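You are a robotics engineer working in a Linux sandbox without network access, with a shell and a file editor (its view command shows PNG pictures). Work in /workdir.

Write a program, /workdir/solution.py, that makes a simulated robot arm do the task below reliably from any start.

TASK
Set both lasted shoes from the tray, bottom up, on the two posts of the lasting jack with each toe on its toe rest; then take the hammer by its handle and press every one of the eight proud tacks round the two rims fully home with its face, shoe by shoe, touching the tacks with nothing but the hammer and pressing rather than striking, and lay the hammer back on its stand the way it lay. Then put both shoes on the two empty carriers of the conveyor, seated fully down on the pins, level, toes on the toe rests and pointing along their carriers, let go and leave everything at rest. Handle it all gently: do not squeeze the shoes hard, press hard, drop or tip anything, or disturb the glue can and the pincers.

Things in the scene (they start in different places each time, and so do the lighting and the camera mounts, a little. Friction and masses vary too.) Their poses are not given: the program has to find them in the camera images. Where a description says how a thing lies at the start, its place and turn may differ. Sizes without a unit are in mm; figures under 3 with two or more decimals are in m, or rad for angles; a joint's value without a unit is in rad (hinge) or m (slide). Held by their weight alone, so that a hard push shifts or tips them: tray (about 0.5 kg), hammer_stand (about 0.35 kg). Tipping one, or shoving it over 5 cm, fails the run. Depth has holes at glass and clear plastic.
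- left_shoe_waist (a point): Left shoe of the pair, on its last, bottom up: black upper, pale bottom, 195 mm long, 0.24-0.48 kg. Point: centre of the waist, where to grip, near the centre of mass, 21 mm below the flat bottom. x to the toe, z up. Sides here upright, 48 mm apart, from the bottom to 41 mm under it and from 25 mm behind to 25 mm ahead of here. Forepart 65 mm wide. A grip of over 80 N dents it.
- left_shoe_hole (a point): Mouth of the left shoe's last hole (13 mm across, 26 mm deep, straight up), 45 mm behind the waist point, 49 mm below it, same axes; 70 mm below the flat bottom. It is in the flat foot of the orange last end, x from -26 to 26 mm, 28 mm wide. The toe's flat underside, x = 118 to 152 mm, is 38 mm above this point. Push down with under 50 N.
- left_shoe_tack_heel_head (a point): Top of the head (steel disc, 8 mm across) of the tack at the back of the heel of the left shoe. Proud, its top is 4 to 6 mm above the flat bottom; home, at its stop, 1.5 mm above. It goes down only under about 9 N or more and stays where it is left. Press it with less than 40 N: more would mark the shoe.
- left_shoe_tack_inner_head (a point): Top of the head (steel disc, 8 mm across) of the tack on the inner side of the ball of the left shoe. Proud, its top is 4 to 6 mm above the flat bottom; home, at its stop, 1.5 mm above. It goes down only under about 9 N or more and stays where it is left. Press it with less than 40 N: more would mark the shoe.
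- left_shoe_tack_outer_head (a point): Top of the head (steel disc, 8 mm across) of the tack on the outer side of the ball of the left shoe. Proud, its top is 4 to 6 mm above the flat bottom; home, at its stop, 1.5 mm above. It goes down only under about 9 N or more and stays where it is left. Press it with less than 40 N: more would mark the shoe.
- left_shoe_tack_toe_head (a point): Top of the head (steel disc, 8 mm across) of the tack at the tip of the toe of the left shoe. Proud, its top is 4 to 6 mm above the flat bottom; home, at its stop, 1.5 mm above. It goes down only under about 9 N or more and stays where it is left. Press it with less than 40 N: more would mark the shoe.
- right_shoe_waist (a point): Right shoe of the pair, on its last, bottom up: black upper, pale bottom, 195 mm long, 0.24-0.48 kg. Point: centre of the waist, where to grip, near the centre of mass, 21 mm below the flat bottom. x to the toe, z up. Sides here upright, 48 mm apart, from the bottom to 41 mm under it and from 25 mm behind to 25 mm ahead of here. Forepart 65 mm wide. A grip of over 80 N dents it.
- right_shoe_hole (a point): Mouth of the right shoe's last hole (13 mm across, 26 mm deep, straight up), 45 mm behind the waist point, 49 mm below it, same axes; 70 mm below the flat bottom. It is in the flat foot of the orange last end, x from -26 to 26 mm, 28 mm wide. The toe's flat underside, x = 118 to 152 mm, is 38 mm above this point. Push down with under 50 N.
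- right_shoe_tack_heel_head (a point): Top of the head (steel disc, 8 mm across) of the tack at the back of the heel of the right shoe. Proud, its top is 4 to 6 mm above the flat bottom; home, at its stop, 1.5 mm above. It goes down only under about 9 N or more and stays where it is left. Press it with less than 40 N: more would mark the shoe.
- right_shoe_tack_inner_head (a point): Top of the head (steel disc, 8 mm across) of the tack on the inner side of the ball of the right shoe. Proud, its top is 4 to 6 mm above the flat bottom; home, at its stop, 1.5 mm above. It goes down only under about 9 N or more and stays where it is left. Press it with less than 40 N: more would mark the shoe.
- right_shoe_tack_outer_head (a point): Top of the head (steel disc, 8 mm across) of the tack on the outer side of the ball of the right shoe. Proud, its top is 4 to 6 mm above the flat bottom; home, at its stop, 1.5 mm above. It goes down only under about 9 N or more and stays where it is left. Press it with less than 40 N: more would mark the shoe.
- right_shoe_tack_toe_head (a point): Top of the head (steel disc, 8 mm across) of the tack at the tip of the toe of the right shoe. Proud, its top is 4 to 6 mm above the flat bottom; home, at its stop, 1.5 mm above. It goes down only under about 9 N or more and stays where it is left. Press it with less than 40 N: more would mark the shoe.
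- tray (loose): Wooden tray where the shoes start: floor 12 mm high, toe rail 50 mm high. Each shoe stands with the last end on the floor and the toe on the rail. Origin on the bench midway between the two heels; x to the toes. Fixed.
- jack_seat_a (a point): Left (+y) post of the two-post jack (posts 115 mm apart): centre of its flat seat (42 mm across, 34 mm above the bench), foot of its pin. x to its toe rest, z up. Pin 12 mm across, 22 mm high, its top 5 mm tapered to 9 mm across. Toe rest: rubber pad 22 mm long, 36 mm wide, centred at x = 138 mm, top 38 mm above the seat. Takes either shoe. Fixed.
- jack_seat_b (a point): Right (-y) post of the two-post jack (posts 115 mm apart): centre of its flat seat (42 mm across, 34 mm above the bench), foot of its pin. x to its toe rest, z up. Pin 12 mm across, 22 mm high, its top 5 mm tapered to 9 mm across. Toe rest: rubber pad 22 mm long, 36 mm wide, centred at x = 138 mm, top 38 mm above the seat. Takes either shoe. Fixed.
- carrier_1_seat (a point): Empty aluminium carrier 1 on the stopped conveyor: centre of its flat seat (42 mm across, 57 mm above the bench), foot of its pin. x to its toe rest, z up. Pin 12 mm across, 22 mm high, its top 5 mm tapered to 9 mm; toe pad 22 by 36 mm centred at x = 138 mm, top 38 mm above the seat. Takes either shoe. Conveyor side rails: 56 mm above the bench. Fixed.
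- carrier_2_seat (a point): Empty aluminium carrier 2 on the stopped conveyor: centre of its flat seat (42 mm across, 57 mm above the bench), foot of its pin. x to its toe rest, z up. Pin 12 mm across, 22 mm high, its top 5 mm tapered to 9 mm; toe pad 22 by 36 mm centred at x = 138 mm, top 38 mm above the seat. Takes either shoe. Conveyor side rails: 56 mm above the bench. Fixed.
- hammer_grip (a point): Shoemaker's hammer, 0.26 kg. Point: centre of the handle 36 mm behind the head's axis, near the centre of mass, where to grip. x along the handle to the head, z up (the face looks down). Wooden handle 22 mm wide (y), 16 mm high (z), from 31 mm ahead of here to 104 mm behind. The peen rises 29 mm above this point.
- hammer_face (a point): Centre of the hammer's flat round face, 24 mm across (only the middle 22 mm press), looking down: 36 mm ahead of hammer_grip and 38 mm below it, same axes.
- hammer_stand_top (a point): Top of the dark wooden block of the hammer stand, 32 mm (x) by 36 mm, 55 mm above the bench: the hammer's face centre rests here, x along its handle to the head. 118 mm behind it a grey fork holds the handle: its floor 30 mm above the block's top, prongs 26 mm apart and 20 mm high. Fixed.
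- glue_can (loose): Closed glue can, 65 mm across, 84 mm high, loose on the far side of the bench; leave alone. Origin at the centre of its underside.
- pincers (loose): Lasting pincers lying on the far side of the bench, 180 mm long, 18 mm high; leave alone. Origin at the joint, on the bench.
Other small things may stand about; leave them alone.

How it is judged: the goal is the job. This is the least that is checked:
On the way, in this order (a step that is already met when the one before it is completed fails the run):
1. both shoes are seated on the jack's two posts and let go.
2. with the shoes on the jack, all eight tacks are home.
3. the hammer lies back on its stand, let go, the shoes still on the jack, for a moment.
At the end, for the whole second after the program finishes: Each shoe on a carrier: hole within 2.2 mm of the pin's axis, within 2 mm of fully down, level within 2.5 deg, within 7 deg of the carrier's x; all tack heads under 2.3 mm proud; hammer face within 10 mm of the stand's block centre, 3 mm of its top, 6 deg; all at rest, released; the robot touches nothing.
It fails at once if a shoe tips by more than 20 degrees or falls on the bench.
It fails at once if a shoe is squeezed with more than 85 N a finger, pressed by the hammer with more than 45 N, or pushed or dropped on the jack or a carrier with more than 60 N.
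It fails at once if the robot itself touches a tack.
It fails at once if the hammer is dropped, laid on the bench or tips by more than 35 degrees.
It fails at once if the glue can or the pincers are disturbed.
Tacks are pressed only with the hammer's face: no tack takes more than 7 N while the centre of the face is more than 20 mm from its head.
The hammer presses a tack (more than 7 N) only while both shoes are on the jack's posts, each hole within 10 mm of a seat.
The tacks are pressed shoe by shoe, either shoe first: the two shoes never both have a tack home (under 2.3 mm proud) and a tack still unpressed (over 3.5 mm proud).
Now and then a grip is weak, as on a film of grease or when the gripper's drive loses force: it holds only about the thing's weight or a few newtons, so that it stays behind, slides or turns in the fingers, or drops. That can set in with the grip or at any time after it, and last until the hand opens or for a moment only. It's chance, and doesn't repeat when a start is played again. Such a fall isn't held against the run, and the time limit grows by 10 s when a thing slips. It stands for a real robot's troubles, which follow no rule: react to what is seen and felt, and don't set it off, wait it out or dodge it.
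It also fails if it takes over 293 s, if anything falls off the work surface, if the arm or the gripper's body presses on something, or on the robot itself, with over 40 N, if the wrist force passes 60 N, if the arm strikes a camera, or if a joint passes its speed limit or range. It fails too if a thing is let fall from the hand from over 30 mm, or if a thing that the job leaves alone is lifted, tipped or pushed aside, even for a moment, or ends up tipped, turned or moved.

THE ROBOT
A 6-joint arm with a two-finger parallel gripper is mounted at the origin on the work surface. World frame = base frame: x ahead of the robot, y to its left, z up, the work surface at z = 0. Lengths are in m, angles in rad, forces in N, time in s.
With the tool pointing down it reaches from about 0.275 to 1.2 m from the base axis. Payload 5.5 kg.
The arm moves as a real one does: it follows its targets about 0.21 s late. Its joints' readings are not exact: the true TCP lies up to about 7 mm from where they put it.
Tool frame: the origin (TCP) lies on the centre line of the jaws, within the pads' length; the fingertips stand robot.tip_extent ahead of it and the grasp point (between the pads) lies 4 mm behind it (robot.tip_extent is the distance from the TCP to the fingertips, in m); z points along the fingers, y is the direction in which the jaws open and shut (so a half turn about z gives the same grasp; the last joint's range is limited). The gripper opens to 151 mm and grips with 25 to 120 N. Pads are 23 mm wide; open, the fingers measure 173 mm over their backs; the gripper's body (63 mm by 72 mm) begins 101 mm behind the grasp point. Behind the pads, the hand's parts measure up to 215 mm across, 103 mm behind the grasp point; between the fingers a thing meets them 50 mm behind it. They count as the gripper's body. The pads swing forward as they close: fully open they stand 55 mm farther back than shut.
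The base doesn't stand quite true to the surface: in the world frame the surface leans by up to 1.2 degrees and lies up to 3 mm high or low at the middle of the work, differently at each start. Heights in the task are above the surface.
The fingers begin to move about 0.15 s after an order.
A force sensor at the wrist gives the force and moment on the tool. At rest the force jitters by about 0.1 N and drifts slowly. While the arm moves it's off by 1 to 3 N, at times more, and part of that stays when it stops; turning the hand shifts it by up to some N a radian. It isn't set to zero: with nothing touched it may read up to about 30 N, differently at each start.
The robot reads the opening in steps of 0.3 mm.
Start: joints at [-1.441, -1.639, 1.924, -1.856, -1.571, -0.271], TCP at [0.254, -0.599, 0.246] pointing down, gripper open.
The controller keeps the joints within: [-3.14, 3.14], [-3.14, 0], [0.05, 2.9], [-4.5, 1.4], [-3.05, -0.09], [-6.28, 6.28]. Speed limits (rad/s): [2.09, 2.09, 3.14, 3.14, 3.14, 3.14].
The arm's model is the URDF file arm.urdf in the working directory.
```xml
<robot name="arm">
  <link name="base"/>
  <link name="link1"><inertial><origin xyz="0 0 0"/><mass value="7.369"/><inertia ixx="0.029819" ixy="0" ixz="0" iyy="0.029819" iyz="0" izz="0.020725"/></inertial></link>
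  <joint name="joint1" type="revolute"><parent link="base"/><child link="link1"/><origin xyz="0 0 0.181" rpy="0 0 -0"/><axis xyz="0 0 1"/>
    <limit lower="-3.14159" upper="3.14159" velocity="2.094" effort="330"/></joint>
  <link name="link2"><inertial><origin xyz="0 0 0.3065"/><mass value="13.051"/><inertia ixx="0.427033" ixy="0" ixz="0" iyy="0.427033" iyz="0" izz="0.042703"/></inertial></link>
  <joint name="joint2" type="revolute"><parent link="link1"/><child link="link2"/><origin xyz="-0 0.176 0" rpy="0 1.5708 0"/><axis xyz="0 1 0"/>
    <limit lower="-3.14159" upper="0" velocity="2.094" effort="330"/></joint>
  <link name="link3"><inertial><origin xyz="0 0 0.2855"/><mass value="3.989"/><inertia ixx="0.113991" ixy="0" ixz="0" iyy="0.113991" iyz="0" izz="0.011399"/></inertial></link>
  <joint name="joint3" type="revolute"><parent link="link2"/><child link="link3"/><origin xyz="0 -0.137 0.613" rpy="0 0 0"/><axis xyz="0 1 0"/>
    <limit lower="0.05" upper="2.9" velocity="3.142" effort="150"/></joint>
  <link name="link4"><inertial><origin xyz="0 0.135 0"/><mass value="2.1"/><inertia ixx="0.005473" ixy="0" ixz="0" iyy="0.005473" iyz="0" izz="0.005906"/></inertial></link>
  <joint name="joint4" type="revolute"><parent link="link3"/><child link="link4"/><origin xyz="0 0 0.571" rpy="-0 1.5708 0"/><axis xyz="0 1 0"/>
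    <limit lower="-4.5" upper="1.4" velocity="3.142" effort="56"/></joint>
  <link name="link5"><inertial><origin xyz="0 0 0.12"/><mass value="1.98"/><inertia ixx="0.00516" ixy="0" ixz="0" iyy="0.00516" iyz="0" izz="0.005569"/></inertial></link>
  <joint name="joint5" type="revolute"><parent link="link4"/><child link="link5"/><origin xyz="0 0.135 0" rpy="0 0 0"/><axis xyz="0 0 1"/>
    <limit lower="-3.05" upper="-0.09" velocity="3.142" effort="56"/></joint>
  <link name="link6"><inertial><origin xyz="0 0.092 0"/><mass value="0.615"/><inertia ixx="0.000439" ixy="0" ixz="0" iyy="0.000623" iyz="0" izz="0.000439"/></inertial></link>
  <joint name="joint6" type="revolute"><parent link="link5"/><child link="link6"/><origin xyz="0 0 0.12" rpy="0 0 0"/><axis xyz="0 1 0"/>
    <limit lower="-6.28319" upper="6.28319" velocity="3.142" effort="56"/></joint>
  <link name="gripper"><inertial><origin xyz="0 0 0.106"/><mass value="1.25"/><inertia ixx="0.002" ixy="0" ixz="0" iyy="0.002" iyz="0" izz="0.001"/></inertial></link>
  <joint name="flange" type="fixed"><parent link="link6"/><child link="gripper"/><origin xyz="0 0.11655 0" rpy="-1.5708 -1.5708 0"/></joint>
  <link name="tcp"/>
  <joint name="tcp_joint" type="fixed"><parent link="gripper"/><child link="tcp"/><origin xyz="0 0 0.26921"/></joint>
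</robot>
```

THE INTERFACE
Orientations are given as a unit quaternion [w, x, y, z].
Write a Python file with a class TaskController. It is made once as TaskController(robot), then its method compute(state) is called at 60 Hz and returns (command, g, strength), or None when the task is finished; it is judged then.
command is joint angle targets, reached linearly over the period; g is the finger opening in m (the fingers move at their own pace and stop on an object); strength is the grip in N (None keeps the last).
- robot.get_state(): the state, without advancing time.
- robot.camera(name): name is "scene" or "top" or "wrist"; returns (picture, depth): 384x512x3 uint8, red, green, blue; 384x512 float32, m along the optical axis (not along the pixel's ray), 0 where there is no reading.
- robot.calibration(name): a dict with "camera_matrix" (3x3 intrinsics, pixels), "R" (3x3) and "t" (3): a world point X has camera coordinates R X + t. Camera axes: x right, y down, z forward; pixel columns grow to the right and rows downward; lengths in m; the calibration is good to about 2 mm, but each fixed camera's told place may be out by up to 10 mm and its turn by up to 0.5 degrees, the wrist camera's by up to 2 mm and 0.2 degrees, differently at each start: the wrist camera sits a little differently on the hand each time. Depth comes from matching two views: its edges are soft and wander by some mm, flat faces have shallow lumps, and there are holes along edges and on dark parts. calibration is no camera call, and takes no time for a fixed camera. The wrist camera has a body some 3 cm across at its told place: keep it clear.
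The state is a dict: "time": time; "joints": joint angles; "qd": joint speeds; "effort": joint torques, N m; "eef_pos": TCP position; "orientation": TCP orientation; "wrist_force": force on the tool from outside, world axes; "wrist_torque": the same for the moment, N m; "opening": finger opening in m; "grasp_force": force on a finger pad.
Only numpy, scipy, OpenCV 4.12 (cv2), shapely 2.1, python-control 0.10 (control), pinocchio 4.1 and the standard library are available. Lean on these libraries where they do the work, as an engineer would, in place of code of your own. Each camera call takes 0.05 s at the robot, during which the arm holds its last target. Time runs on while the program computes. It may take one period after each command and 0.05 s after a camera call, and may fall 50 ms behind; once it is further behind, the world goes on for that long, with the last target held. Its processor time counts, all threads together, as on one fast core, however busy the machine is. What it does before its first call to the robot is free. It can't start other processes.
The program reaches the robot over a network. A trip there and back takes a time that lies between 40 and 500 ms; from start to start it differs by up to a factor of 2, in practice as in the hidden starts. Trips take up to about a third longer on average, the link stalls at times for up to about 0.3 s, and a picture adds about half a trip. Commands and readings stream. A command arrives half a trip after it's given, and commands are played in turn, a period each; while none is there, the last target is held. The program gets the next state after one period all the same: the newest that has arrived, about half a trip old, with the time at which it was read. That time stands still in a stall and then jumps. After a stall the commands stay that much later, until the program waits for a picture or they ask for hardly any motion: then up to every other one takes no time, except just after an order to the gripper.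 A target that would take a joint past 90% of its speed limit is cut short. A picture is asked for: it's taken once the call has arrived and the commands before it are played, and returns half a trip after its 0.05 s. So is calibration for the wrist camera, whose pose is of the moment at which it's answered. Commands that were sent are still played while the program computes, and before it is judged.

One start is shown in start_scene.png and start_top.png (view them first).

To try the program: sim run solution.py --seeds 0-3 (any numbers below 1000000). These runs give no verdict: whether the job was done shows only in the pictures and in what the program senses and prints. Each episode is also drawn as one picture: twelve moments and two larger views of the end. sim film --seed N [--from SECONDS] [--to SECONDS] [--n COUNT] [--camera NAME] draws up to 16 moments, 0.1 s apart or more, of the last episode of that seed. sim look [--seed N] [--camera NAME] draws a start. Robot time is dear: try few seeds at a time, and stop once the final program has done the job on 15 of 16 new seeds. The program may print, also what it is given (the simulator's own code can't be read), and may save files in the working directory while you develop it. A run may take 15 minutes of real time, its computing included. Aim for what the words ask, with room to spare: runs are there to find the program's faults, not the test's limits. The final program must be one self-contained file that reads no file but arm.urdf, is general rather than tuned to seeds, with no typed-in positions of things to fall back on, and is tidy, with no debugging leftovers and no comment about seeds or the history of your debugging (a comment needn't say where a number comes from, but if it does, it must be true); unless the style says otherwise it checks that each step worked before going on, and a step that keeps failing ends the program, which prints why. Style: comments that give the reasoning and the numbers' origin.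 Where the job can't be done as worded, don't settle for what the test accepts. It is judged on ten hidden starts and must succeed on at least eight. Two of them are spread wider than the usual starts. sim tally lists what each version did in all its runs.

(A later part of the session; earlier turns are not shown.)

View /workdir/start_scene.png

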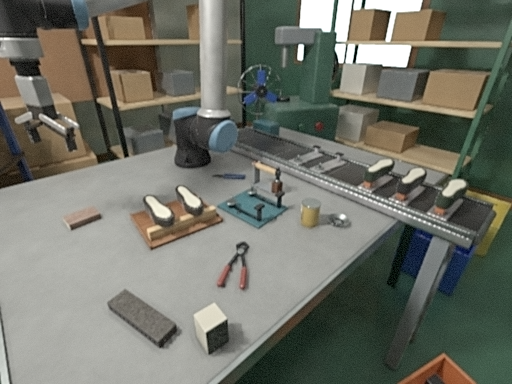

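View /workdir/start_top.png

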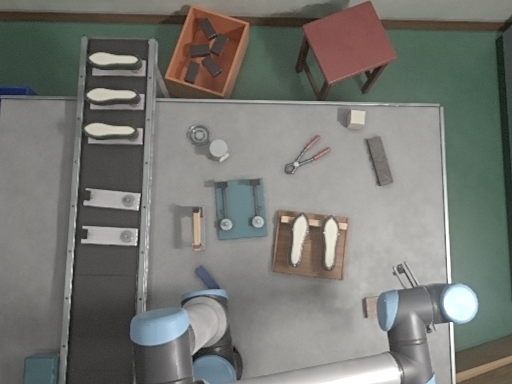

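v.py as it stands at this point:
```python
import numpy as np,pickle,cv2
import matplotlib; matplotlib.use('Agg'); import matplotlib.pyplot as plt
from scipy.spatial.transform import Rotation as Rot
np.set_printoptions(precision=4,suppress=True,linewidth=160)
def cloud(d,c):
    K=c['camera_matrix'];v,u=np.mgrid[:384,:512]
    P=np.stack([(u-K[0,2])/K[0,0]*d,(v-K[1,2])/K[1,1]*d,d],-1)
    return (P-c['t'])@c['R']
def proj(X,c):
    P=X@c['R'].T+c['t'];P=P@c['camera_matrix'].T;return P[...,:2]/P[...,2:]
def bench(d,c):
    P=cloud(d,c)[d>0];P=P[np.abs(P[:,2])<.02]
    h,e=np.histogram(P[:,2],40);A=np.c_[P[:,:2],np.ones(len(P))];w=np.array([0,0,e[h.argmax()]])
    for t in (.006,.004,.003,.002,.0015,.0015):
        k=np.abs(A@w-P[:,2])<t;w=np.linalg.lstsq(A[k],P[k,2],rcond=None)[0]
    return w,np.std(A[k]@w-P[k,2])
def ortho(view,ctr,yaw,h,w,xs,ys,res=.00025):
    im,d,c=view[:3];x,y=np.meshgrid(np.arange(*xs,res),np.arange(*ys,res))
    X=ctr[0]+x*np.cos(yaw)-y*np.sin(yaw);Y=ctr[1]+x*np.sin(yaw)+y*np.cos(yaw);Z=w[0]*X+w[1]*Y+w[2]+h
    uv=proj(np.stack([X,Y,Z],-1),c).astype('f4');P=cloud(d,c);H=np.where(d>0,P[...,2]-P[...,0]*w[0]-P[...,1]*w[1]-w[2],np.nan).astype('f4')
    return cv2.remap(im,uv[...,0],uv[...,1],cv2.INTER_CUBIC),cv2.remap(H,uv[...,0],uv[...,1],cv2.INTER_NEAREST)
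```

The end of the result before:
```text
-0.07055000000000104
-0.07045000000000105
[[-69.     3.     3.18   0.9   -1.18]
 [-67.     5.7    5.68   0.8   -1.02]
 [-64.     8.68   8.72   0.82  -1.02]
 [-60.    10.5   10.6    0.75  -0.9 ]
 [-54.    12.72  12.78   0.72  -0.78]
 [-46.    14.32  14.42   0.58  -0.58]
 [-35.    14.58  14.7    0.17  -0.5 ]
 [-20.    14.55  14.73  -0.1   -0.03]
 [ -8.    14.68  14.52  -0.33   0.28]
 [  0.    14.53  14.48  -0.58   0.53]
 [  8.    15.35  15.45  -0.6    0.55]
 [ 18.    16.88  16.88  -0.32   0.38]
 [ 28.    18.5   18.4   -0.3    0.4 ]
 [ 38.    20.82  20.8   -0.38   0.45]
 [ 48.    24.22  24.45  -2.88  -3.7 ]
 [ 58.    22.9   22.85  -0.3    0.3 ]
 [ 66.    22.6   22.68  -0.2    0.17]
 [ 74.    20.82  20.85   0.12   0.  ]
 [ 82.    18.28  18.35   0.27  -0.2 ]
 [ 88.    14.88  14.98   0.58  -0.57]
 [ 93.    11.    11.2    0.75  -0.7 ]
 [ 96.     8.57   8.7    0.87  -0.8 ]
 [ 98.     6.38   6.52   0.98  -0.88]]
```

```bash
cd /workdir; cat > part1.py <<'E'
"""Shoe lasting cell: tray -> jack, press the tacks home with the hammer, jack -> conveyor.

The top camera is only good to some centimetres, so it just says where to look. Whatever needs
precision (a 13 mm hole over a 9 mm pin tip leaves 2 mm) is measured with the wrist camera: the
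place from nearly the pose in which the arm will work there, the carried thing in the hand. The
errors of the joint readings and of the camera's mount are then the same in both and cancel.

Poses are 4x4 matrices in the frame of the joint readings. Figures are from the task description
unless they are marked as measured.
"""
from collections import deque
from dataclasses import dataclass

import cv2
import numpy as np
import pinocchio as pin
from scipy import ndimage
from scipy.optimize import least_squares

MM = 1e-3
DT = 1 / 60

# Shoe frame: origin at the waist point, x to the toe, z up through the flat bottom ("sole").
SOLE_Z = 21 * MM
HOLE = np.array([-45, 0, -49]) * MM
SHOE_WIDTH = 48 * MM
# Edge of the pale insole, measured in close wrist pictures: x, half width, offset of the centre
# line. The offsets, and the tacks' y, are mirrored for the other shoe of the pair.
INSOLE = np.array([
    (-70.5, 0.0, 1.0), (-69, 3.1, 1.0), (-67, 5.7, 0.9), (-64, 8.7, 0.9), (-60, 10.5, 0.8),
    (-54, 12.7, 0.7), (-46, 14.4, 0.6), (-35, 14.6, 0.3), (-20, 14.6, 0.0), (0, 14.5, -0.5),
    (8, 15.4, -0.6), (18, 16.9, -0.4), (28, 18.5, -0.4), (38, 20.8, -0.4), (48, 22.4, -0.4),
    (58, 22.9, -0.3), (66, 22.6, -0.2), (74, 20.8, 0.1), (82, 18.3, 0.2), (88, 14.9, 0.6),
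    (93, 11.1, 0.7), (96, 8.6, 0.8), (98, 6.4, 0.9), (102, 0.0, 1.0)]) * MM
# Where on the rim to look for each tack (measured likewise), in pressing order.
TACKS = {"heel": (-73.5, 1.2), "inner": (49, 24.7), "toe": (102, 1.0), "outer": (48, -24.5)}

# Post frame (jack and carriers alike): origin at the foot of the pin, x to the toe rest.
JACK_SEAT_Z, CARRIER_SEAT_Z = 34 * MM, 57 * MM
SEAT_RADIUS, PIN_HEIGHT, PIN_TIP_RADIUS = 21 * MM, 22 * MM, 4.5 * MM
PAD_X, PAD_Z = 138 * MM, 38 * MM
TRAY_SOLE_Z = (12 + 70) * MM

# Hammer frame: origin at the grip point, x to the head.
FACE = np.array([36, 0, -38]) * MM
HANDLE_TOP, HANDLE_END, HANDLE_WIDTH = 8 * MM, -104 * MM, 22 * MM
STAND_HANDLE_Z = (55 + 38 + 8) * MM


class Failure(Exception):
    """A step did not work; the message says why."""


# ---------------------------------------------------------------------------------- geometry

UP = np.array([0.0, 0.0, 1.0])
FLIP = np.diag([1.0, -1.0, -1.0, 1.0])  # a thing's axes (z up) -> the tool's (z down), same x


def shift(x=0.0, y=0.0, z=0.0):
    pose = np.eye(4)
    pose[:3, 3] = x, y, z
    return pose


def turn(x=0.0, y=0.0, z=0.0):
    pose = np.eye(4)
    pose[:3, :3] = pin.exp3(np.array([x, y, z], float))
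    return pose


def frame(origin, x, z):
    """Pose with exactly this z axis and its x axis as near to x as can be."""
    z = z / np.linalg.norm(z)
    y = np.cross(z, x)
    y /= np.linalg.norm(y)
    pose = np.eye(4)
    pose[:3] = np.column_stack([np.cross(y, z), y, z, origin])
    return pose


def inv(pose):
    return np.linalg.inv(pose)


def apply(pose, points):
    return np.asarray(points) @ pose[:3, :3].T + pose[:3, 3]


def difference(a, b):
    """Distance and angle between two poses."""
    return (np.linalg.norm(a[:3, 3] - b[:3, 3]),
            np.linalg.norm(pin.log3(a[:3, :3].T @ b[:3, :3])))


def tilt(pose, normal):
    return np.arccos(np.clip(pose[:3, 2] @ normal, -1, 1))


def principal_frame(points, up=UP):
    """Frame at the points' centroid: x along their length, z normal to their plane."""
    centre = points.mean(0)
    axes = np.linalg.eigh(np.cov((points - centre).T))[1]
    return frame(centre, axes[:, 2], axes[:, 0] * np.sign(axes[:, 0] @ up))


def settle_on(pose, points, bands):
    """Lay a pose's xy plane onto the points near it, keeping narrower bands in turn."""
    for band in bands:
        local = apply(inv(pose), points)
        local = local[np.abs(local[:, 2]) < band]
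        if len(local) < 50:
            raise Failure("too few depth readings on a face that should be flat")
        a, b, c = np.linalg.lstsq(np.c_[local[:, :2], np.ones(len(local))], local[:, 2],
                                  rcond=None)[0]
        pose = pose @ frame([0, 0, c], [1.0, 0, 0], np.array([-a, -b, 1.0]))
    return pose


def blobs(mask, least):
    """The connected parts of a mask that have at least so many pixels."""
    count, labels, stats, _ = cv2.connectedComponentsWithStats(mask.astype(np.uint8))
    return [labels == i for i in range(1, count) if stats[i, cv2.CC_STAT_AREA] >= least]


def morph(mask, operation, size):
    disc = cv2.getStructuringElement(cv2.MORPH_ELLIPSE, (size, size))
    return cv2.morphologyEx(mask.astype(np.uint8), operation, disc) > 0


def extent(pose, points):
    """Length and width of a set of points along a pose's x and y."""
    return np.ptp(np.percentile(apply(inv(pose), points)[:, :2], [1, 99], axis=0), axis=0)


# -------------------------------------------------------------------------------- perception

class View:
    """One colour and depth picture together with the pose of its camera."""

    def __init__(self, picture, depth, matrix, camera):
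        self.rgb = picture.astype(np.float32)
        self.grey = self.rgb.mean(2)
        self.depth, self.valid = depth, depth > 0
        self.matrix, self.camera = matrix, camera
        rows, cols = np.indices(depth.shape)
        pixels = np.dstack([cols, rows, np.ones(depth.shape)])
        self.rays = pixels @ (camera[:3, :3] @ inv(matrix)).T
        self.points = camera[:3, 3] + self.rays * depth[..., None]

    def project(self, points):
        """Column, row and depth of world points."""
        p = apply(inv(self.camera), points) @ self.matrix.T
        return p[..., 0] / p[..., 2], p[..., 1] / p[..., 2], p[..., 2]

    def sample(self, image, points, order=1):
        """An image's values where world points appear; NaN outside the picture."""
        cols, rows, _ = self.project(points)
        return ndimage.map_coordinates(image, [rows, cols], order=order, cval=np.nan)

    def hidden(self, points):
        """Which points are outside the picture or behind something, such as a finger."""
        nearest = ndimage.minimum_filter(np.where(self.valid, self.depth, np.inf), 7)
        return ~(self.sample(nearest, points, 0) > self.project(points)[2] - 12 * MM)

    def heights(self, plane):
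        """Each pixel's height over a pose's xy plane; NaN without a reading."""
        return np.where(self.valid, (self.points - plane[:3, 3]) @ plane[:3, 2], np.nan)

    def on_plane(self, mask, plane, height=0.0):
        """Where the masked pixels' rays meet a plane: sharper than their soft depth."""
        rays, eye, normal = self.rays[mask], self.camera[:3, 3], plane[:3, 2]
        return eye + rays * (((plane[:3, 3] - eye) @ normal + height) / (rays @ normal))[:, None]

    def floor(self, rough, height=0.0, noise=1 * MM):
        """The largest flat face about so high over a rough plane, as a pose."""
        points = self.points[::3, ::3][self.valid[::3, ::3]]
        z = apply(inv(rough), points)[:, 2] - height
        counts, edges = np.histogram(z, np.arange(-30, 31, 2) * MM)
        start = rough @ shift(z=height + edges[counts.argmax()] + MM)
        return settle_on(start, points, np.array([5, 4, 3, 2, 2]) * noise)


@dataclass
class Layout:
    """Rough poses from the top camera."""
    bench: np.ndarray
    shoes: list
    jack: np.ndarray
    hammer: np.ndarray
    carriers: list


def survey(view):
    """Find everything in the top picture by height, colour and size."""
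    bench = view.floor(np.eye(4), noise=6 * MM)  # this camera's depth has lumps of about 8 mm
    height = cv2.medianBlur(np.nan_to_num(view.heights(bench), nan=-1).astype(np.float32), 3)
    red, green, blue = np.moveaxis(cv2.blur(view.rgb, (2, 2)), 2, 0)

    def shapes(mask, z, lengths, widths):
        for blob in blobs(mask, 60):
            points = view.on_plane(blob, bench, z)
            pose = principal_frame(points)
            length, width = extent(pose, points) / MM
            if lengths[0] < length < lengths[1] and widths[0] < width < widths[1]:
                yield pose, apply(inv(pose), points), blob

    def facing(pose, sign):
        return pose if sign > 0 else pose @ turn(z=np.pi)

    def between(low, high):
        return (height > low * MM) & (height < high * MM)

    def expect(things, count, name):
        if len(things) != count:
            raise Failure(f"the top camera shows {len(things)} {name}, not {count}")
        return things

    # Insoles: pale and 82 mm up (those on the conveyor are 127 mm up). The wider half is the
    # forepart, and the insole's centroid lies about 25 mm ahead of the waist.
    shoes = []
    for region in blobs(between(60, 105), 300):
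        pale = region & (view.grey > 0.75 * np.percentile(view.grey[region], 85))
        pale = morph(pale, cv2.MORPH_OPEN, 5)
        for pose, local, _ in shapes(pale, TRAY_SOLE_Z, (135, 200), (30, 62)):
            toe = local[local[:, 0] > 0, 1].std() - local[local[:, 0] < 0, 1].std()
            shoes.append(facing(pose, toe) @ shift(-25 * MM, 0, -SOLE_Z))

    # The jack: a teal plate, about 215 by 175 mm (measured), with the pale seats at its rear.
    teal = (green > 1.25 * red) & (blue > 1.25 * red) & between(-20, 45)
    jacks = []
    for pose, _, blob in shapes(morph(teal, cv2.MORPH_CLOSE, 9), 0.0, (160, 270), (130, 240)):
        plate = np.zeros(blob.shape, np.uint8)
        cv2.fillConvexPoly(plate, cv2.convexHull(cv2.findNonZero(blob.astype(np.uint8))), 1)
        plate = morph(plate, cv2.MORPH_ERODE, 5)
        seats = plate & (red > np.percentile(red[plate], 95))
        rear = view.on_plane(seats, bench, JACK_SEAT_Z).mean(0)
        jacks.append(frame(rear, pose[:3, 3] - rear, bench[:3, 2]))

    # The hammer: a narrow wooden bar 101 mm up whose darker end is the head.
    hammers = []
    for pose, local, blob in shapes(between(72, 135), STAND_HANDLE_Z, (105, 185), (8, 42)):
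        if np.median((red / (blue + 1))[blob]) > 1.15:
            ends = [red[blob][s * local[:, 0] > 50 * MM].mean() for s in (-1, 1)]
            hammers.append(facing(pose, ends[0] - ends[1]) @ shift(28 * MM, 0, -HANDLE_TOP))

    # Empty carriers: plates of about 190 by 60 mm (measured) that are brighter than the belt.
    # A 9 pixel opening removes the narrow rails, a 27 pixel top hat any broad glare.
    plates = cv2.morphologyEx(cv2.medianBlur(view.grey, 3), cv2.MORPH_OPEN, np.ones((9, 9)))
    belt = cv2.morphologyEx(plates, cv2.MORPH_OPEN, np.ones((27, 27)))
    carriers = []
    bright = (plates > 1.3 * belt + 10) & between(25, 85)
    for pose, local, blob in shapes(morph(bright, cv2.MORPH_OPEN, 9), CARRIER_SEAT_Z,
                                    (130, 215), (35, 85)):
        ends = [np.nanmax(view.sample(height, apply(pose, [(s * x * MM, 0, 0)
                                                           for x in range(50, 101, 4)])))
                for s in (-1, 1)]
        # The toe rest stands higher than the pin, which is about 55 mm behind the centroid.
        if max(ends) < 112 * MM:
            dark = [np.nanmin(view.sample(view.grey, apply(pose, [(s * x * MM, 0, 0)
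                                                                  for x in range(55, 81, 4)])))
                    for s in (-1, 1)]
            carriers.append(facing(pose, dark[0] - dark[1]) @ shift(-55 * MM))

    return Layout(bench, expect(shoes, 2, "shoes on the tray"), expect(jacks, 1, "jacks")[0],
                  expect(hammers, 1, "hammers")[0], expect(carriers, 2, "empty carriers"))


def find_posts(view, bench, seat_z):
    """Poses of all empty posts in a wrist picture: a pin with a toe pad 138 mm from it."""
    height = view.heights(bench) - seat_z

    def centres(level, band, sizes):
        for blob in blobs(morph(np.abs(height - level) < band, cv2.MORPH_OPEN, 3), 12):
            points = view.on_plane(blob, bench, seat_z + np.median(height[blob]))
            if sizes[0] < max(extent(principal_frame(points), points)) < sizes[1]:
                yield points.mean(0)

    pads = list(centres(PAD_Z, 7 * MM, (26 * MM, 46 * MM)))
    posts = []
    for tip in centres(PIN_HEIGHT - 2 * MM, 8 * MM, (5 * MM, 22 * MM)):
        for pad in pads:
            post = frame(tip, pad - tip, bench[:3, 2])
            if abs(apply(inv(post), pad)[0] - PAD_X) < 8 * MM:
                posts.append(post @ shift(z=apply(inv(post), pad)[2] - PAD_Z))
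    return posts


def refine_post(view, post):
    """A post's exact pose: height from the seat's depth, centre from edges in the colours."""
    local = apply(inv(post), view.points[view.valid])
    radius = np.hypot(local[:, 0], local[:, 1])
    seat = local[(radius > 11 * MM) & (radius < 17 * MM) & (np.abs(local[:, 2]) < 5 * MM), 2]
    if len(seat) < 50:
        raise Failure("a post's seat is not to be seen")
    post = post @ shift(z=np.median(seat))

    # Slide the two circles, the seat's rim and the pin's tip, to where the brightness changes
    # most across them. The root keeps a short, strong edge (a shadow, a glint) from deciding.
    angles = np.linspace(0, 2 * np.pi, 48, endpoint=False)
    ring = np.c_[np.cos(angles), np.sin(angles), 0 * angles]
    steps = np.arange(-4, 4.1, 0.2) * MM
    offsets = np.stack(np.meshgrid(steps, steps, [0.0]), -1).reshape(-1, 1, 3)
    score = 0
    for radius, z in ((SEAT_RADIUS, 0.0), (PIN_TIP_RADIUS, PIN_HEIGHT)):
        inner, outer = (view.sample(view.grey, apply(post, offsets + ring * r + UP * z))
                        for r in (radius - 0.6 * MM, radius + 0.6 * MM))
        score = score + np.sqrt(np.abs(np.nan_to_num(inner - outer)) + 2).mean(1)
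    centre = apply(post, offsets[score.argmax(), 0])

    local = apply(inv(post), view.points)
    pad = view.valid & (np.abs(local - (PAD_X, 0, PAD_Z)) < np.array([20, 30, 4]) * MM).all(2)
    if pad.sum() < 200:
        raise Failure("a post's toe rest is not to be seen")
    return frame(centre, view.on_plane(pad, post, PAD_Z).mean(0) - centre, post[:3, 2])


@dataclass
class Shoe:
    pose: np.ndarray
    side: int  # +1 or -1: which of the two mirror images it is


def tack_places(side):
    return np.array([(x, side * y, 0) for x, y in TACKS.values()]) * MM


def insole_edge(side):
    """Points 2 mm apart round the insole, except by the tacks, and their outward normals."""
    x, half, middle = INSOLE.T
    loop = np.r_[np.c_[x, side * middle - half], np.c_[x, side * middle + half][-2::-1]]
    run = np.r_[0, np.cumsum(np.linalg.norm(np.diff(loop, axis=0), axis=1))]
    at = np.arange(0, run[-1], 2 * MM)
    edge = np.c_[np.interp(at, run, loop[:, 0]), np.interp(at, run, loop[:, 1]), 0 * at]
    normals = np.cross(np.roll(edge, -1, 0) - np.roll(edge, 1, 0), UP)
    normals /= np.linalg.norm(normals, axis=1, keepdims=True)
    clear = np.linalg.norm(edge[:, None] - tack_places(side), axis=2).min(1) > 7 * MM
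    return edge[clear], normals[clear]


def fit_insole(view, sole, side):
    """Slide and turn the outline in the sole's plane onto the pale-to-black edge.

    Returns the pose and the mean miss, each point's capped at 1 mm.
    """
    edge, normals = insole_edge(side)
    seen = ~view.hidden(apply(sole, edge))
    edge, normals = edge[seen], normals[seen]
    if len(edge) < 50:
        return sole, np.inf
    for reach in np.array([6, 4, 2.5, 2]) * MM:
        steps = np.arange(-reach, reach, 0.2 * MM)
        profile = view.sample(view.grey, apply(sole, edge[:, None] + normals[:, None]
                                               * steps[:, None]))
        fall = -ndimage.gaussian_filter1d(np.nan_to_num(profile), 2.5, axis=1, order=1)
        miss = steps[fall.argmax(1)]
        gain = np.c_[normals[:, :2], np.cross(edge, normals)[:, 2] / 0.1]
        fit = least_squares(lambda d: (gain @ d - miss / MM), np.zeros(3), lambda d: gain,
                            loss="cauchy", f_scale=reach / MM / 6)
        sole = sole @ shift(*fit.x[:2] * MM) @ turn(z=fit.x[2] * MM / 0.1)
    return sole, np.minimum(np.abs(fit.fun), 1).mean() * MM


def find_shoe(view, guess, reach=45 * MM):
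    """The shoe whose sole lies within reach of a guess; the forepart must be in view."""
    sole = guess @ shift(z=SOLE_Z)
    local = apply(inv(sole), view.points)
    near = view.valid & (np.abs(local - (15 * MM, 0, 0))
                         < np.array([90 * MM + reach, 25 * MM + reach, 0.6 * reach])).all(2)
    if near.sum() < 500:
        raise Failure("no shoe where one should be")
    # The insole is the brightest broad face there; opening by 9 pixels drops tacks and glints.
    broad = cv2.morphologyEx(cv2.medianBlur(view.grey, 3), cv2.MORPH_OPEN, np.ones((9, 9)))
    pale = (view.grey > 0.66 * broad[near].max()) & morph(near, cv2.MORPH_CLOSE, 5)
    found = []
    for blob in blobs(morph(pale, cv2.MORPH_OPEN, 9), 600):
        points = view.points[morph(blob, cv2.MORPH_ERODE, 5) & view.valid]
        pose = principal_frame(points, sole[:3, 2])
        pose = settle_on(pose, points, (3 * MM, 2 * MM))
        if pose[:3, 0] @ sole[:3, 0] < 0:
            pose = pose @ turn(z=np.pi)
        # Start from the toe, which is in view even when the hand hides the heel.
        toe = apply(inv(pose), view.on_plane(blob, pose))[:, 0].max()
        pose = pose @ shift(toe - INSOLE[-1, 0])
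        for side in (1, -1):
            fitted, miss = fit_insole(view, pose, side)
            if miss < 0.45 * MM and difference(fitted, sole)[0] < 1.5 * reach:
                found.append((miss, Shoe(fitted @ shift(z=-SOLE_Z), side)))
    if not found:
        raise Failure("no shoe where one should be")
    return min(found, key=lambda f: f[0] + 0.02 * difference(f[1].pose, guess)[0])[1]


def tack_heights(view, shoe):
    """How far each tack's head stands over the sole in the depth picture; NaN if hidden."""
    sole = shoe.pose @ shift(z=SOLE_Z)
    local = apply(inv(sole), view.points[view.valid])
    local = local[np.abs(local[:, 2]) < 9 * MM]
    places = tack_places(shoe.side)
    heights = []
    for place, hidden in zip(places, view.hidden(apply(sole, places))):
        head = local[np.linalg.norm(local[:, :2] - place[:2], axis=1) < 2.5 * MM, 2]
        heights.append(np.nan if hidden or len(head) < 10 else np.median(head))
    return np.array(heights)


def find_hammer(view, guess, reach=45 * MM):
    """The hammer near a guess, from the flat top of its handle and the handle's end."""
    top = guess @ shift(z=HANDLE_TOP)
    local = apply(inv(top), view.points)
    near = view.valid & (np.abs(local - (-40 * MM, 0, 0))
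                         < np.array([70 * MM + reach, 12 * MM + reach, 0.6 * reach])).all(2)
    wood = near & (view.rgb[..., 0] > 1.2 * view.rgb[..., 2]) & (view.grey > 50)
    for blob in sorted(blobs(morph(morph(wood, cv2.MORPH_CLOSE, 3), cv2.MORPH_OPEN, 7), 400),
                       key=np.sum, reverse=True):
        points = view.points[morph(blob, cv2.MORPH_ERODE, 7) & view.valid]
        if len(points) < 200:
            continue
        pose = settle_on(principal_frame(points, top[:3, 2]), points, (4 * MM, 2 * MM))
        flat = blob & ~(np.abs(view.heights(pose)) > 4 * MM)
        points = view.on_plane(flat, pose)
        pose = principal_frame(points, top[:3, 2])
        if pose[:3, 0] @ top[:3, 0] < 0:
            pose = pose @ turn(z=np.pi)
        length, width = extent(pose, points)
        if length > 55 * MM and abs(width - HANDLE_WIDTH) < 7 * MM:
            end = np.percentile(apply(inv(pose), points)[:, 0], 0.5)
            return pose @ shift(end - HANDLE_END, 0, -HANDLE_TOP)
    raise Failure("no hammer where it should be")
E
cat > t3.py <<'E'
from v import *
import glob,time
from part1 import *
def V(D):
    c=D[2];T=np.eye(4);T[:3,:3]=c['R'].T;T[:3,3]=-c['R'].T@c['t'];return View(D[0],D[1],c['camera_matrix'],T)
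def ps(T): return '(%.1f %.1f %.1f | yaw %.2f n %.2f %.2f)'%(*T[:3,3]*1e3,np.degrees(np.arctan2(T[1,0],T[0,0])),*np.degrees(T[:2,2]))
if __name__=='__main__':
  I=[]
  for f in sorted(glob.glob('d/top_*')):
    D=pickle.load(open(f,'rb'));t=time.time();v=V(D);im=D[0].copy()
    try:
        L=survey(v);print(f,time.time()-t)
        for T in L.shoes+[L.jack,L.hammer]+L.carriers:
            u,w,_=v.project(apply(T,[[0,0,0],[.1,0,0]]));cv2.arrowedLine(im,(int(u[0]),int(w[0])),(int(u[1]),int(w[1])),(255,0,0),1)
    except Failure as e: print(f,e)
    I.append(im[90:330,40:440,::-1])
  cv2.imwrite('m.png',np.vstack([np.hstack(I[i:i+4]) for i in range(0,16,4)]))
  D=pickle.load(open('d/p1.pkl','rb'));D.update(pickle.load(open('d/p3.pkl','rb')));L=survey(V(D['top']))
  b=V(D['jack']).floor(np.eye(4))
  for n,z in (('jack',.034),('ja',.034),('ja90',.034),('c1',.057),('c2',.057),('c',.057)):
    v=V(D[n])
    for p in find_posts(v,b,z): t=time.time();print(n,ps(p),ps(refine_post(v,p)),time.time()-t)
  for n in ('tray','s1','A0','B0','g80'):
    for g in L.shoes:
      try: t=time.time();v=V(D[n]);s=find_shoe(v,g);print(n,ps(g),ps(s.pose),s.side,tack_heights(v,s)*1e3,time.time()-t)
      except Failure as e: print(n,e)
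  print(ps(L.hammer),ps(find_hammer(V(D['ham']),L.hammer)))
E
python t3.py
```

View /workdir/m.png

```text
d/top_03d3f4.pkl 0.06242084503173828
d/top_1085f2.pkl 0.038198232650756836
d/top_1c753b.pkl 0.041372060775756836
d/top_24bcbd.pkl 0.03531312942504883
d/top_4a2876.pkl 0.03283190727233887
d/top_615d9d.pkl 0.0341794490814209
d/top_843816.pkl 0.03453326225280762
d/top_99a744.pkl the top camera shows 0 jacks, not 1
d/top_9bc0fe.pkl the top camera shows 0 jacks, not 1
d/top_9e51eb.pkl 0.03184175491333008
d/top_9f62f2.pkl 0.03765559196472168
d/top_b4c5cb.pkl 0.03265881538391113
d/top_c4229d.pkl the top camera shows 0 jacks, not 1
d/top_c895c6.pkl 0.03448843955993652
d/top_cbdb74.pkl the top camera shows 0 jacks, not 1
d/top_e47e9e.pkl the top camera shows 0 jacks, not 1
jack (522.6 92.3 40.2 | yaw -4.72 n 0.62 -0.01) (522.1 93.8 40.5 | yaw -5.26 n 0.62 -0.01) 0.04215526580810547
jack (512.7 -20.0 40.1 | yaw -5.04 n 0.62 -0.01) (512.0 -20.8 40.4 | yaw -4.70 n 0.62 -0.01) 0.04054760932922363
ja (523.6 94.2 39.6 | yaw -5.27 n 0.62 -0.01) (521.9 93.4 40.0 | yaw -4.81 n 0.62 -0.01) 0.04421281814575195
ja (513.3 -19.1 39.5 | yaw -5.06 n 0.62 -0.01) (512.2 -20.4 39.7 | yaw -4.49 n 0.62 -0.01) 0.03758859634399414
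ja90 (521.1 93.6 39.9 | yaw -4.56 n 0.62 -0.01) (521.4 92.0 40.0 | yaw -4.01 n 0.62 -0.01) 0.03534698486328125
c1 (492.9 321.7 62.8 | yaw 87.98 n 0.62 -0.01) (492.6 319.2 62.8 | yaw 87.91 n 0.62 -0.01) 0.042043447494506836
c1 (593.5 314.8 61.6 | yaw 92.03 n 0.62 -0.01) (594.2 313.2 61.7 | yaw 92.34 n 0.62 -0.01) 0.036959171295166016
c2 (491.9 321.3 63.2 | yaw 87.99 n 0.62 -0.01) (492.2 319.4 63.0 | yaw 88.16 n 0.62 -0.01) 0.04157733917236328
c (492.6 321.8 63.2 | yaw 88.24 n 0.62 -0.01) (491.9 319.2 63.1 | yaw 88.04 n 0.62 -0.01) 0.038238525390625
c (593.2 315.4 61.9 | yaw 91.98 n 0.62 -0.01) (593.9 313.4 62.1 | yaw 92.12 n 0.62 -0.01) 0.035018205642700195
tray (556.3 -297.3 51.2 | yaw 26.16 n 1.14 -0.39) (568.2 -318.5 68.0 | yaw 26.04 n 0.66 0.31) -1 [   nan 2.9607 3.1505 3.1734] 0.11784219741821289
tray (496.1 -192.1 53.1 | yaw 30.05 n 1.14 -0.39) (507.9 -213.9 68.5 | yaw 30.05 n 0.59 0.33) 1 [3.4998 3.0798 3.176  3.1512] 0.068389892578125
s1 (556.3 -297.3 51.2 | yaw 26.16 n 1.14 -0.39) (568.3 -318.2 67.9 | yaw 25.98 n 0.70 0.23) -1 [   nan 3.7523 3.6693 3.9164] 0.09387469291687012
s1 (496.1 -192.1 53.1 | yaw 30.05 n 1.14 -0.39) (507.9 -213.7 68.2 | yaw 30.02 n 0.65 0.17) 1 [   nan 3.6125 3.5734 3.5944] 0.10423827171325684
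A0 (556.3 -297.3 51.2 | yaw 26.16 n 1.14 -0.39) (568.1 -318.4 67.7 | yaw 26.01 n 0.78 -0.05) -1 [   nan 4.2075 3.1147 3.8564] 0.11483931541442871
A0 (496.1 -192.1 53.1 | yaw 30.05 n 1.14 -0.39) (507.7 -214.0 68.0 | yaw 30.00 n 0.63 0.21) 1 [4.5164 3.0662 3.2583 3.1417] 0.10396480560302734
B0 (556.3 -297.3 51.2 | yaw 26.16 n 1.14 -0.39) (567.8 -319.4 67.2 | yaw 26.00 n 0.65 0.19) -1 [2.8698 4.0473 3.6575 3.6061] 0.1034085750579834
B0 (496.1 -192.1 53.1 | yaw 30.05 n 1.14 -0.39) (507.5 -214.8 67.5 | yaw 30.10 n 0.66 0.25) 1 [   nan 2.8371 3.9132 3.4111] 0.0622103214263916
g80 (556.3 -297.3 51.2 | yaw 26.16 n 1.14 -0.39) (568.0 -318.7 68.2 | yaw 26.02 n 0.58 0.51) -1 [2.3465 2.2457 4.1843 3.8581] 0.09071946144104004
g80 (496.1 -192.1 53.1 | yaw 30.05 n 1.14 -0.39) (507.6 -213.9 68.6 | yaw 30.03 n 0.80 0.09) 1 [2.7889 2.23   2.9835 3.2379] 0.06695151329040527
(468.5 205.9 88.4 | yaw -0.86 n 1.14 -0.39) (482.0 191.3 99.8 | yaw 2.20 n 0.68 -0.87)
```

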